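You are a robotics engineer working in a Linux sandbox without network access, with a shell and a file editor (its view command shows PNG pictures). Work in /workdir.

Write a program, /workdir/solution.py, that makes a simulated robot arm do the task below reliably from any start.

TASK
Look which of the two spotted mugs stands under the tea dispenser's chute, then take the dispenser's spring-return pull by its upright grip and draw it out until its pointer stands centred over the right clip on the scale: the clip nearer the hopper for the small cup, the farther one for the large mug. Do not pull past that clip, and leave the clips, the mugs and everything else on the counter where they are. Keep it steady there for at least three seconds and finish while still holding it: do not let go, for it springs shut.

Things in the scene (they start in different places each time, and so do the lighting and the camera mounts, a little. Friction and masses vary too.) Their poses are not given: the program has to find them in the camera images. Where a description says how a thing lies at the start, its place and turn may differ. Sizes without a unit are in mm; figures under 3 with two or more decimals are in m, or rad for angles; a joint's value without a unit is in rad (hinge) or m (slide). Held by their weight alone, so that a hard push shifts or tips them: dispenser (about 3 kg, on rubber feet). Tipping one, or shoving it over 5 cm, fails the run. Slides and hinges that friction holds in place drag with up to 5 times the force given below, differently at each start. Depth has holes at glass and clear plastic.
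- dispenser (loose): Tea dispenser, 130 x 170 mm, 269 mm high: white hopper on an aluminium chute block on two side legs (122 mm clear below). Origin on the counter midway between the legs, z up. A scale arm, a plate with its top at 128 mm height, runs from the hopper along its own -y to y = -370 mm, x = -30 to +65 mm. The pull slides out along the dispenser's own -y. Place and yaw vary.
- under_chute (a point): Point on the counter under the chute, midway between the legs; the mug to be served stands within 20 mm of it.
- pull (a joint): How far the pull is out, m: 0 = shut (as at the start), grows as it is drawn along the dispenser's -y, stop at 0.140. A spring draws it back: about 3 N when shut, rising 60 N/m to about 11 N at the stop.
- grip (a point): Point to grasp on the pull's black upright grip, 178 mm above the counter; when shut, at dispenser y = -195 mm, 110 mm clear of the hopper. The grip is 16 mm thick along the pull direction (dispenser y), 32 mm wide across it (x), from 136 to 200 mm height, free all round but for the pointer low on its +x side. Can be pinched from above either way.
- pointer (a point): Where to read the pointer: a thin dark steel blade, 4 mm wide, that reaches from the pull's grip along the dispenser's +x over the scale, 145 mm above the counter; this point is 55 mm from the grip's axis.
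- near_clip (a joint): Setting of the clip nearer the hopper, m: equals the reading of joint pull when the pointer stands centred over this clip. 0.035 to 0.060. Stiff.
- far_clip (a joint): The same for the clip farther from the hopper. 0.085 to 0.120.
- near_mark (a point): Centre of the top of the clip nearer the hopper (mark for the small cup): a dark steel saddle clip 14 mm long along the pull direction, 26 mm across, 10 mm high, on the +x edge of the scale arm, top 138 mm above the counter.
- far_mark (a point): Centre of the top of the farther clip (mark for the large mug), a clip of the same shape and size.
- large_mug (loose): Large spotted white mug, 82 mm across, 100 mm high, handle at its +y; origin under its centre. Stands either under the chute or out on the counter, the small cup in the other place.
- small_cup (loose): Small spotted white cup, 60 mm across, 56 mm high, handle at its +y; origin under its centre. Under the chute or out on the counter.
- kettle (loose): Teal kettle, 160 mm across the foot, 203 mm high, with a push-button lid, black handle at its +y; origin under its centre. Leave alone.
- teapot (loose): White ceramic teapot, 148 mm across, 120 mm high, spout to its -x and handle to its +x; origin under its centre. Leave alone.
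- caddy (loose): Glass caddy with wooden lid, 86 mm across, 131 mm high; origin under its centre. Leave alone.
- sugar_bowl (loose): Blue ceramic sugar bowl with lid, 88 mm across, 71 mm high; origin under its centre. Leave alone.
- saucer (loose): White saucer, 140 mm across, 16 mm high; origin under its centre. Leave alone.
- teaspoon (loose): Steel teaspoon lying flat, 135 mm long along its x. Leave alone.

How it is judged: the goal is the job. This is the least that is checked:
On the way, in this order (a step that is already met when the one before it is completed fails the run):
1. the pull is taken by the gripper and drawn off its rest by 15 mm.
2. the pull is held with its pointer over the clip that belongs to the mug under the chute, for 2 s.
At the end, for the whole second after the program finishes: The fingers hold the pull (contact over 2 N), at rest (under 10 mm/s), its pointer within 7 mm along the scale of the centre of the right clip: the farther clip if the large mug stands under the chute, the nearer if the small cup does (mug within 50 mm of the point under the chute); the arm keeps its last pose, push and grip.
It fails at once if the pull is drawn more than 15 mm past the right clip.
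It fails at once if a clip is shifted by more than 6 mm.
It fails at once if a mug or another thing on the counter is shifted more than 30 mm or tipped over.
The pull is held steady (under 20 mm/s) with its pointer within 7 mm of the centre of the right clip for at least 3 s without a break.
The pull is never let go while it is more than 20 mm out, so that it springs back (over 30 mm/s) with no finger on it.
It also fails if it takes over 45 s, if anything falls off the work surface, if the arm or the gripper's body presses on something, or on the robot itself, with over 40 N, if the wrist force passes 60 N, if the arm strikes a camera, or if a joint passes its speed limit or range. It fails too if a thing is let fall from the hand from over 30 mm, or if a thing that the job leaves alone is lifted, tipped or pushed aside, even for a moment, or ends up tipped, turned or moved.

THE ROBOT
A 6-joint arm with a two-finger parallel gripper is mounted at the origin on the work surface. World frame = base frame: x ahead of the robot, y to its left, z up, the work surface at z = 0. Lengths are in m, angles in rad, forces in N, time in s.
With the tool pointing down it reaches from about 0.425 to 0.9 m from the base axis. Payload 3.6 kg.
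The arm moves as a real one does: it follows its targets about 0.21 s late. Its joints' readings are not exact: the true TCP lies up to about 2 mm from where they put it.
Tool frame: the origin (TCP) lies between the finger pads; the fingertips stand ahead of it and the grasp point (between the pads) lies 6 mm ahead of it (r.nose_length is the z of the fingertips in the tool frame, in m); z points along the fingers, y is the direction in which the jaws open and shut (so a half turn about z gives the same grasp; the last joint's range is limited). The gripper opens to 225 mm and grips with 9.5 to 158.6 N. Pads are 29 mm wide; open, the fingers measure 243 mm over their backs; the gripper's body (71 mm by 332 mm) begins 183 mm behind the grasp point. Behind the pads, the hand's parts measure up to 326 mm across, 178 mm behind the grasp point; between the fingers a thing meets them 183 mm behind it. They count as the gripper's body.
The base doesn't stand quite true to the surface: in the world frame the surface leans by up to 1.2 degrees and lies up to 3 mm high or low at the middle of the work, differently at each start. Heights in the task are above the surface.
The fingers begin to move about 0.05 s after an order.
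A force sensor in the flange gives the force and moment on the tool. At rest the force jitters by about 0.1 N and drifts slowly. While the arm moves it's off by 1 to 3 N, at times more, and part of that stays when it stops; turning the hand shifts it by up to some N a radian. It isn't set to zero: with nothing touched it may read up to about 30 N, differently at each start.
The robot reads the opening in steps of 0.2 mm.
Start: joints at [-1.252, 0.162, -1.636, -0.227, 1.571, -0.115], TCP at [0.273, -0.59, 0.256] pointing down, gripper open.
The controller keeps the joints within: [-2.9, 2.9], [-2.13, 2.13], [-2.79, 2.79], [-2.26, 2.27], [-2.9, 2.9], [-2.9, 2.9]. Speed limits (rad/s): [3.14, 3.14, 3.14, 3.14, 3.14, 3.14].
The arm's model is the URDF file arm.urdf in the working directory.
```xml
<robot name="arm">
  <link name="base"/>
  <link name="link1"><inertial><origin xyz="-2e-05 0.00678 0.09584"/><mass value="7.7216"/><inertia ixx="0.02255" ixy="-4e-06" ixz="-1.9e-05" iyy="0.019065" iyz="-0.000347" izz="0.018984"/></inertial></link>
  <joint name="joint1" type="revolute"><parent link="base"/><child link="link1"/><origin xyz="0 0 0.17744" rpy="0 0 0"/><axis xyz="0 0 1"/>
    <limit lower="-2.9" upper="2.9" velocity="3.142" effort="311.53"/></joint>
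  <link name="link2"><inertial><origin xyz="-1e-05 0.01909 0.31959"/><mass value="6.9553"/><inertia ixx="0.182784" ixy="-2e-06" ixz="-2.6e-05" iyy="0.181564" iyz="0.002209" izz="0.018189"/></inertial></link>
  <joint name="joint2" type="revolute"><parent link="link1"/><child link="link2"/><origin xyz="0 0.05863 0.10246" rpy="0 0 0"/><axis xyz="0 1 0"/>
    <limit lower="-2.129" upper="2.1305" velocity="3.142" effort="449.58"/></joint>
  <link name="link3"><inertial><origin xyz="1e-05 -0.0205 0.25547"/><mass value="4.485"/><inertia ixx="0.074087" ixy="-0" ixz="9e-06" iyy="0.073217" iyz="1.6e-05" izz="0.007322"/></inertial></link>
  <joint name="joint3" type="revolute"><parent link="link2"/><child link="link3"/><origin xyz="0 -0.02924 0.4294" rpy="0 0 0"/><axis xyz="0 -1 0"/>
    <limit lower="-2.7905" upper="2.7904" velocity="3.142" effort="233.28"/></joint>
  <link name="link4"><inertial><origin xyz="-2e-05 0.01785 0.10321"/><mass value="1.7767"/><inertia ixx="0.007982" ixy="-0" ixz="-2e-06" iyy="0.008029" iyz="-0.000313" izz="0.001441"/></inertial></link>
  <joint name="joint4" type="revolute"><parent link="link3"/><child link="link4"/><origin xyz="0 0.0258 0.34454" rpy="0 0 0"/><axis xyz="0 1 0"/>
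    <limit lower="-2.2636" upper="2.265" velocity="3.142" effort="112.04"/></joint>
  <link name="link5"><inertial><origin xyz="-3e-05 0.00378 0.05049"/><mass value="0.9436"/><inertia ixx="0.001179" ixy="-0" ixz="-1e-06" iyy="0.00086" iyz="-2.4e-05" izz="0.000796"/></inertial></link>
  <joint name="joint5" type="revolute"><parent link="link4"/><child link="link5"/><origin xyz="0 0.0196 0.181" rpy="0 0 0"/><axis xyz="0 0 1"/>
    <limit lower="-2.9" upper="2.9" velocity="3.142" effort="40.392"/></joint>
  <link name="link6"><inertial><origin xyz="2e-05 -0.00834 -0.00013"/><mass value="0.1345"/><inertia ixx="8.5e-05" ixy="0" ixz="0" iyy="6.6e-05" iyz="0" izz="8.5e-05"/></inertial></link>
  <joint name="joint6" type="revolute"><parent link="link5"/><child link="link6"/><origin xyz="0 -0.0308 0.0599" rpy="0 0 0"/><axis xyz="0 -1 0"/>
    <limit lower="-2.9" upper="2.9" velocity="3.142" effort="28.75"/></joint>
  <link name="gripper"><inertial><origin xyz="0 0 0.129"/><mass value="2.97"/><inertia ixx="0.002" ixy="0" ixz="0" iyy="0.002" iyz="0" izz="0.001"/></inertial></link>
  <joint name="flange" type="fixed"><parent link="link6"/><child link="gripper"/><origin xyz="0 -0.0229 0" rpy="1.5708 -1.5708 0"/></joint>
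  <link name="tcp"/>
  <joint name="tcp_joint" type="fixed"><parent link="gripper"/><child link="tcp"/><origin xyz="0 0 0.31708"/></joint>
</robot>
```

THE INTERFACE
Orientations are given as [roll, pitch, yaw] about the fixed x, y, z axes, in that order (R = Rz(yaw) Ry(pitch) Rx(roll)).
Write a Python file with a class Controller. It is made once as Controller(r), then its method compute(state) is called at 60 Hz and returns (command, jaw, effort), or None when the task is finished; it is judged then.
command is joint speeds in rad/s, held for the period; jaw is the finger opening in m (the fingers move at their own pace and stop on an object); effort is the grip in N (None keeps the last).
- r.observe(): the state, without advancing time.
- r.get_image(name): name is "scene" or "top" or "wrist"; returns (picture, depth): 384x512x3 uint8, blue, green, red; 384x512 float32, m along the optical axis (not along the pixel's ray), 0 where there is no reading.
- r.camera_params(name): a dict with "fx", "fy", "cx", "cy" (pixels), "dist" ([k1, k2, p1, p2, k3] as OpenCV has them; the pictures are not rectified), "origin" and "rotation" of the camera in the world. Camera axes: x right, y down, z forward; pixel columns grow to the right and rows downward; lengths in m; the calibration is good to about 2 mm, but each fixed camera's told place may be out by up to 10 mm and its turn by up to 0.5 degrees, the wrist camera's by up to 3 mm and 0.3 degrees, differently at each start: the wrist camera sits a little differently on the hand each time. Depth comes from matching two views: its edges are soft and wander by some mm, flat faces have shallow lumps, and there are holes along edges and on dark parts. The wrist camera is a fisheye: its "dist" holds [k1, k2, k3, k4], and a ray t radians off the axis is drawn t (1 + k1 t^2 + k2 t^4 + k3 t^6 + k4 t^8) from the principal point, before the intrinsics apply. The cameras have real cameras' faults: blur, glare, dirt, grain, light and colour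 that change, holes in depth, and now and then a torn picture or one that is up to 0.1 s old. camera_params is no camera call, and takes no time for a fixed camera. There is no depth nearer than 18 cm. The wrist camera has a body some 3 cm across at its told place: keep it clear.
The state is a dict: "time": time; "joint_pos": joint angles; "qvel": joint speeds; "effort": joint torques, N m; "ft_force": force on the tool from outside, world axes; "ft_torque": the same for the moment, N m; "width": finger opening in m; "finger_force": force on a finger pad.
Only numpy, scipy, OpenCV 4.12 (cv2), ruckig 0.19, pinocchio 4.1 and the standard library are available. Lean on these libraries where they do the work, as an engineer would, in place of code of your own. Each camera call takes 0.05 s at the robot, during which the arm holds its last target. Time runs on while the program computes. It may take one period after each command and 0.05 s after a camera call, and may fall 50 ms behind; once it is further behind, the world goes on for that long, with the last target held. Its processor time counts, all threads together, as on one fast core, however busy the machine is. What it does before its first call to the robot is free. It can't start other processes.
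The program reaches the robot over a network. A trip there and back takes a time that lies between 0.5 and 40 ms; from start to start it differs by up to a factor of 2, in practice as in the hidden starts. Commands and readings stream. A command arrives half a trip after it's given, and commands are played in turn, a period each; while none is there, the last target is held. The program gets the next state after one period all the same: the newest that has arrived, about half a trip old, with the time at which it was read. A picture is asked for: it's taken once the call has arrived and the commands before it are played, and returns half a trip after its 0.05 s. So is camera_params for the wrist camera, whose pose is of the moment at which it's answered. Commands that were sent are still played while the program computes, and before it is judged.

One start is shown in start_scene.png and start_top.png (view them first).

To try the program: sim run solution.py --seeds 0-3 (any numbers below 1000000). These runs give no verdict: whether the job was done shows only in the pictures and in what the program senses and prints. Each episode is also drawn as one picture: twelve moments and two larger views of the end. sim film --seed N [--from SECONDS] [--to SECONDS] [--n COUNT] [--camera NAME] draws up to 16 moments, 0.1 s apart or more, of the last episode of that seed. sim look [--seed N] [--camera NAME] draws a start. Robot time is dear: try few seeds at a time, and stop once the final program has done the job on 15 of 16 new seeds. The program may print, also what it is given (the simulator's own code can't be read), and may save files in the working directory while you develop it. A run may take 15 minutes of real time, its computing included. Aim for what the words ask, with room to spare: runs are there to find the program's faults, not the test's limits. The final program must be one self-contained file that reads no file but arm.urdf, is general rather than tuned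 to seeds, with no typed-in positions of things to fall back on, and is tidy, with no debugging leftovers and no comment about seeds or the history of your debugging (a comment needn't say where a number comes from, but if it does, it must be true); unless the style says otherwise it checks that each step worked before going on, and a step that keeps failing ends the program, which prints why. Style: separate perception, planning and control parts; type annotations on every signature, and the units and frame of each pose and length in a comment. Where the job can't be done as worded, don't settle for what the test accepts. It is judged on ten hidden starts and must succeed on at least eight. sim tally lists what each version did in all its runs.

View /workdir/start_scene.png

View /workdir/start_top.png

```bash
cd /workdir; ls -la; cat arm.urdf | head -50; sim --help; nproc; python -V
```

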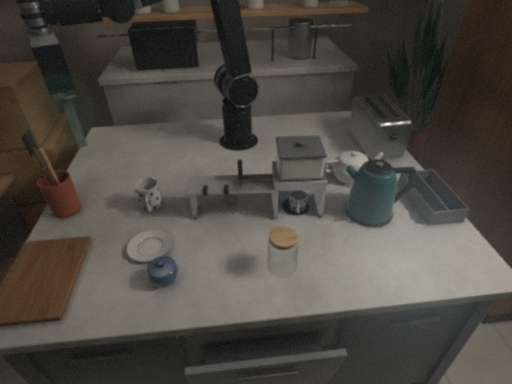

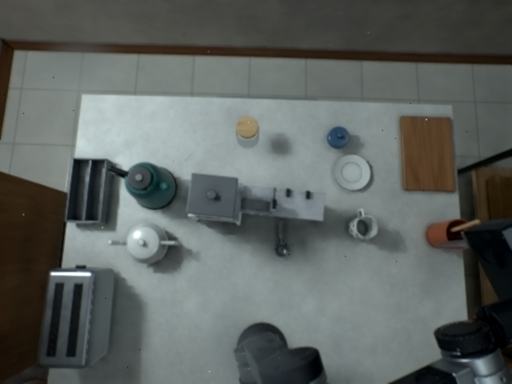

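```text
total 484
drwxr-xr-x  3 agent agent   4096 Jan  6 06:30 .
drwxr-xr-x 23 root  root    4096 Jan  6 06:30 ..
-rw-r--r--  1 agent agent   3061 Jan  1  1970 arm.urdf
drwxr-xr-x  2 agent agent   4096 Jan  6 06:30 pics
-rw-r--r--  1 agent agent 272370 Jan  1  1970 start_scene.png
-rw-r--r--  1 agent agent 204752 Jan  1  1970 start_top.png
<robot name="arm">
  <link name="base"/>
  <link name="link1"><inertial><origin xyz="-2e-05 0.00678 0.09584"/><mass value="7.7216"/><inertia ixx="0.02255" ixy="-4e-06" ixz="-1.9e-05" iyy="0.019065" iyz="-0.000347" izz="0.018984"/></inertial></link>
  <joint name="joint1" type="revolute"><parent link="base"/><child link="link1"/><origin xyz="0 0 0.17744" rpy="0 0 0"/><axis xyz="0 0 1"/>
    <limit lower="-2.9" upper="2.9" velocity="3.142" effort="311.53"/></joint>
  <link name="link2"><inertial><origin xyz="-1e-05 0.01909 0.31959"/><mass value="6.9553"/><inertia ixx="0.182784" ixy="-2e-06" ixz="-2.6e-05" iyy="0.181564" iyz="0.002209" izz="0.018189"/></inertial></link>
  <joint name="joint2" type="revolute"><parent link="link1"/><child link="link2"/><origin xyz="0 0.05863 0.10246" rpy="0 0 0"/><axis xyz="0 1 0"/>
    <limit lower="-2.129" upper="2.1305" velocity="3.142" effort="449.58"/></joint>
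  <link name="link3"><inertial><origin xyz="1e-05 -0.0205 0.25547"/><mass value="4.485"/><inertia ixx="0.074087" ixy="-0" ixz="9e-06" iyy="0.073217" iyz="1.6e-05" izz="0.007322"/></inertial></link>
  <joint name="joint3" type="revolute"><parent link="link2"/><child link="link3"/><origin xyz="0 -0.02924 0.4294" rpy="0 0 0"/><axis xyz="0 -1 0"/>
    <limit lower="-2.7905" upper="2.7904" velocity="3.142" effort="233.28"/></joint>
  <link name="link4"><inertial><origin xyz="-2e-05 0.01785 0.10321"/><mass value="1.7767"/><inertia ixx="0.007982" ixy="-0" ixz="-2e-06" iyy="0.008029" iyz="-0.000313" izz="0.001441"/></inertial></link>
  <joint name="joint4" type="revolute"><parent link="link3"/><child link="link4"/><origin xyz="0 0.0258 0.34454" rpy="0 0 0"/><axis xyz="0 1 0"/>
    <limit lower="-2.2636" upper="2.265" velocity="3.142" effort="112.04"/></joint>
  <link name="link5"><inertial><origin xyz="-3e-05 0.00378 0.05049"/><mass value="0.9436"/><inertia ixx="0.001179" ixy="-0" ixz="-1e-06" iyy="0.00086" iyz="-2.4e-05" izz="0.000796"/></inertial></link>
  <joint name="joint5" type="revolute"><parent link="link4"/><child link="link5"/><origin xyz="0 0.0196 0.181" rpy="0 0 0"/><axis xyz="0 0 1"/>
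    <limit lower="-2.9" upper="2.9" velocity="3.142" effort="40.392"/></joint>
  <link name="link6"><inertial><origin xyz="2e-05 -0.00834 -0.00013"/><mass value="0.1345"/><inertia ixx="8.5e-05" ixy="0" ixz="0" iyy="6.6e-05" iyz="0" izz="8.5e-05"/></inertial></link>
  <joint name="joint6" type="revolute"><parent link="link5"/><child link="link6"/><origin xyz="0 -0.0308 0.0599" rpy="0 0 0"/><axis xyz="0 -1 0"/>
    <limit lower="-2.9" upper="2.9" velocity="3.142" effort="28.75"/></joint>
  <link name="gripper"><inertial><origin xyz="0 0 0.129"/><mass value="2.97"/><inertia ixx="0.002" ixy="0" ixz="0" iyy="0.002" iyz="0" izz="0.001"/></inertial></link>
  <joint name="flange" type="fixed"><parent link="link6"/><child link="gripper"/><origin xyz="0 -0.0229 0" rpy="1.5708 -1.5708 0"/></joint>
  <link name="tcp"/>
  <joint name="tcp_joint" type="fixed"><parent link="gripper"/><child link="tcp"/><origin xyz="0 0 0.31708"/></joint>
</robot>usage: sim [-h] {run,look,film,tally} ...

positional arguments:
  {run,look,film,tally}

options:
  -h, --help            show this help message and exit
4
Python 3.13.15
```

```bash
cd /workdir; for c in run look film tally; do sim $c --help; done; ls pics; for s in 1 2 3 4 5 6; do sim look --seed $s; done; ls pics
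```

```text
usage: sim run [-h] [--seeds SEEDS] [--film] program

positional arguments:
  program

options:
  -h, --help     show this help message and exit
  --seeds SEEDS
  --film
usage: sim look [-h] [--seed SEED] [--camera CAMERA]

options:
  -h, --help       show this help message and exit
  --seed SEED
  --camera CAMERA
usage: sim film [-h] [--seed SEED] [--from START] [--to STOP] [--n N]
                [--camera CAMERA]

options:
  -h, --help       show this help message and exit
  --seed SEED
  --from START
  --to STOP
  --n N
  --camera CAMERA
usage: sim tally [-h] [program]

positional arguments:
  program

options:
  -h, --help  show this help message and exit
picture: /workdir/pics/look_1.png
picture: /workdir/pics/look_2.png
picture: /workdir/pics/look_3.png
picture: /workdir/pics/look_4.png
picture: /workdir/pics/look_5.png
picture: /workdir/pics/look_6.png
look_1.png
look_2.png
look_3.png
look_4.png
look_5.png
look_6.png
```

```bash
cd /workdir; python -c "
import cv2,numpy as np
im=[cv2.imread(f'pics/look_{i}.png') for i in range(1,7)]
print(im[0].shape)
cv2.imwrite('pics/m.png',np.vstack([np.hstack(im[:3]),np.hstack(im[3:])]) if im[0].shape[1]<700 else np.vstack(im[:3]))"
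```

View /workdir/pics/m.png

```text
(384, 512, 3)
```

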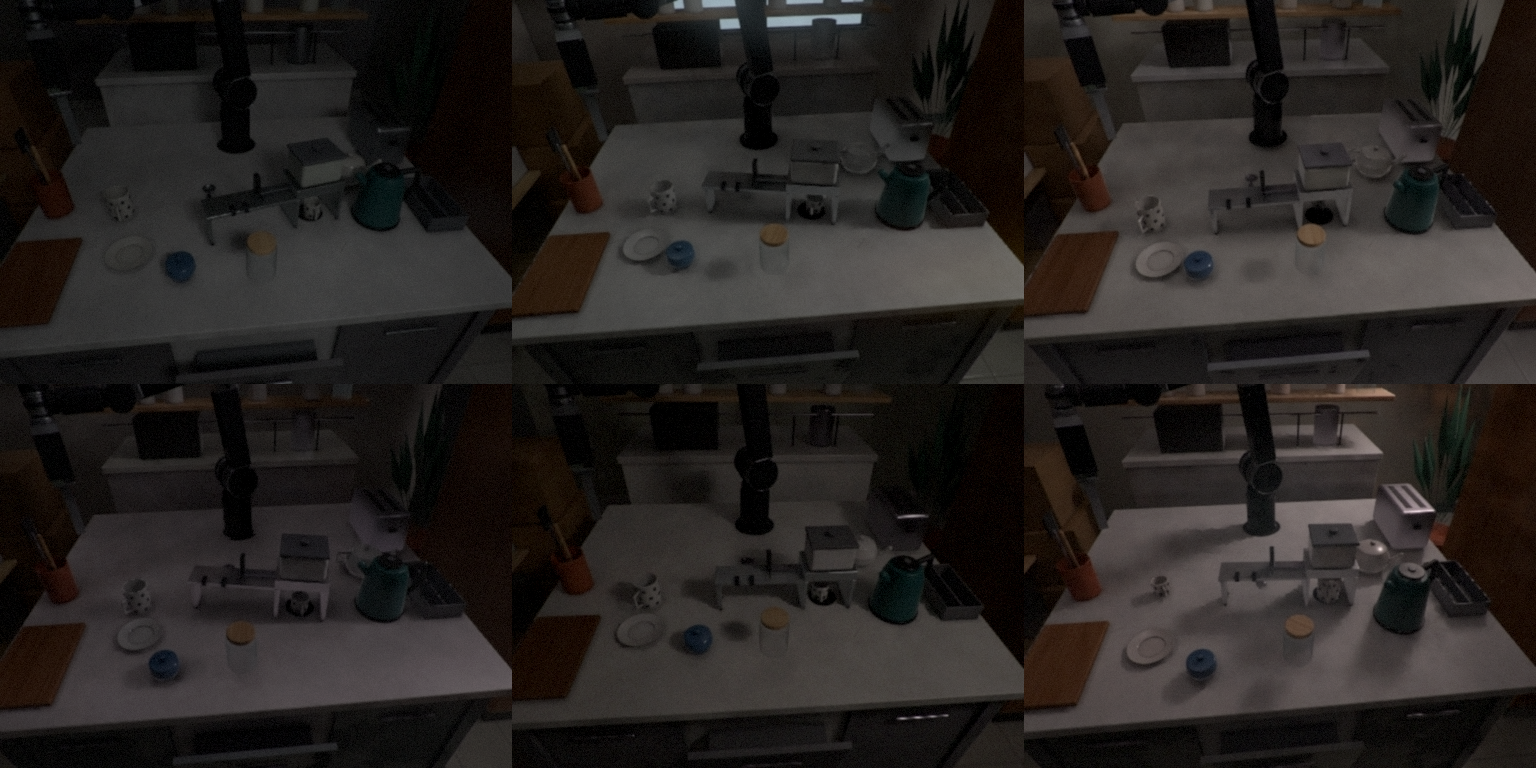

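```bash
cd /workdir; mkdir -p dev; cat > dev/cap0.py <<'E'
import pickle, numpy as np, time, os
class Controller:
    def __init__(s,r):
        s.r=r
        print([a for a in dir(r) if not a.startswith('_')], r.nose_length, r.observe(), os.getcwd())
        d={'st':r.observe()}
        for n in ['scene','top','wrist']:
            d[n]=([r.get_image(n) for _ in range(4)], r.camera_params(n)); print(n,d[n][1],r.observe()['time'])
        pickle.dump(d,open(f'/workdir/dev/c0_{int(time.time()*1000)}.pkl','wb'))
    def compute(s,st): return None
E
time sim run dev/cap0.py --seeds 1; ls dev
```

```text
seed 1: ran (2.02 s)
  peaks (forces smoothed over 0.04 s; joint_speed as a share of its limit): {'wrist_N': 0.29, 'joint_speed': 0.0}
  printed:
    ['Unreachable', 'camera_params', 'get_image', 'nose_length', 'observe'] 0.017 {'time': 0.0, 'joint_pos': array([-1.25230744,  0.16184621, -1.6363064 , -0.22643062,  1.5707903 ,
           -0.11529484]), 'qvel': array([-0.00030171,  0.00016814, -0.00095003, -0.00026962,  0.00097275,
            0.00070711]), 'effort': array([ 8.45134547e-01, -5.95152082e+01,  4.08355904e+01, -1.10965857e+01,
            1.28210910e-01,  2.88234770e-02]), 'ft_force': array([ 0.88309472, -6.74324174, -2.91449323]), 'ft_torque': array([0.01806322, 0.00522158, 0.00095869]), 'finger_force': 0.0, 'width': 0.224928} /workdir
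    scene {'fx': 343.84000000000003, 'fy': 343.68000000000006, 'cx': 256.3, 'cy': 191.82, 'dist': array([-0.028 ,  0.0185,  0.    ,  0.    ,  0.    ]), 'origin': array([ 1.44834901, -0.06536719,  0.76876347]), 'rotation': array([-2.19877939, -0.00693327,  1.46241114])} 0.2333
    top {'fx': 351.8186666666667, 'fy': 351.8186666666667, 'cx': 255.5, 'cy': 191.5, 'dist': array([-0.05,  0.06,  0.  ,  0.  ,  0.  ]), 'origin': array([0.33028742, 0.03050291, 1.32390952]), 'rotation': array([-2.96038812,  0.00997538, -1.61182961])} 0.475
    wrist {'fx': 335.44000000000005, 'fy': 335.20000000000005, 'cx': 255.5, 'cy': 191.5, 'dist': array([-0.012,  0.   ,  0.   ,  0.   ]), 'origin': array([ 0.32907129, -0.66976572,  0.53104491]), 'rotation': array([ 2.91005797e+00, -1.13893124e-04, -2.70895194e+00])} 0.725
1 run
c0_1799217103998.pkl
cap0.py

real	0m4.444s
user	0m0.027s
sys	0m0.000s
```

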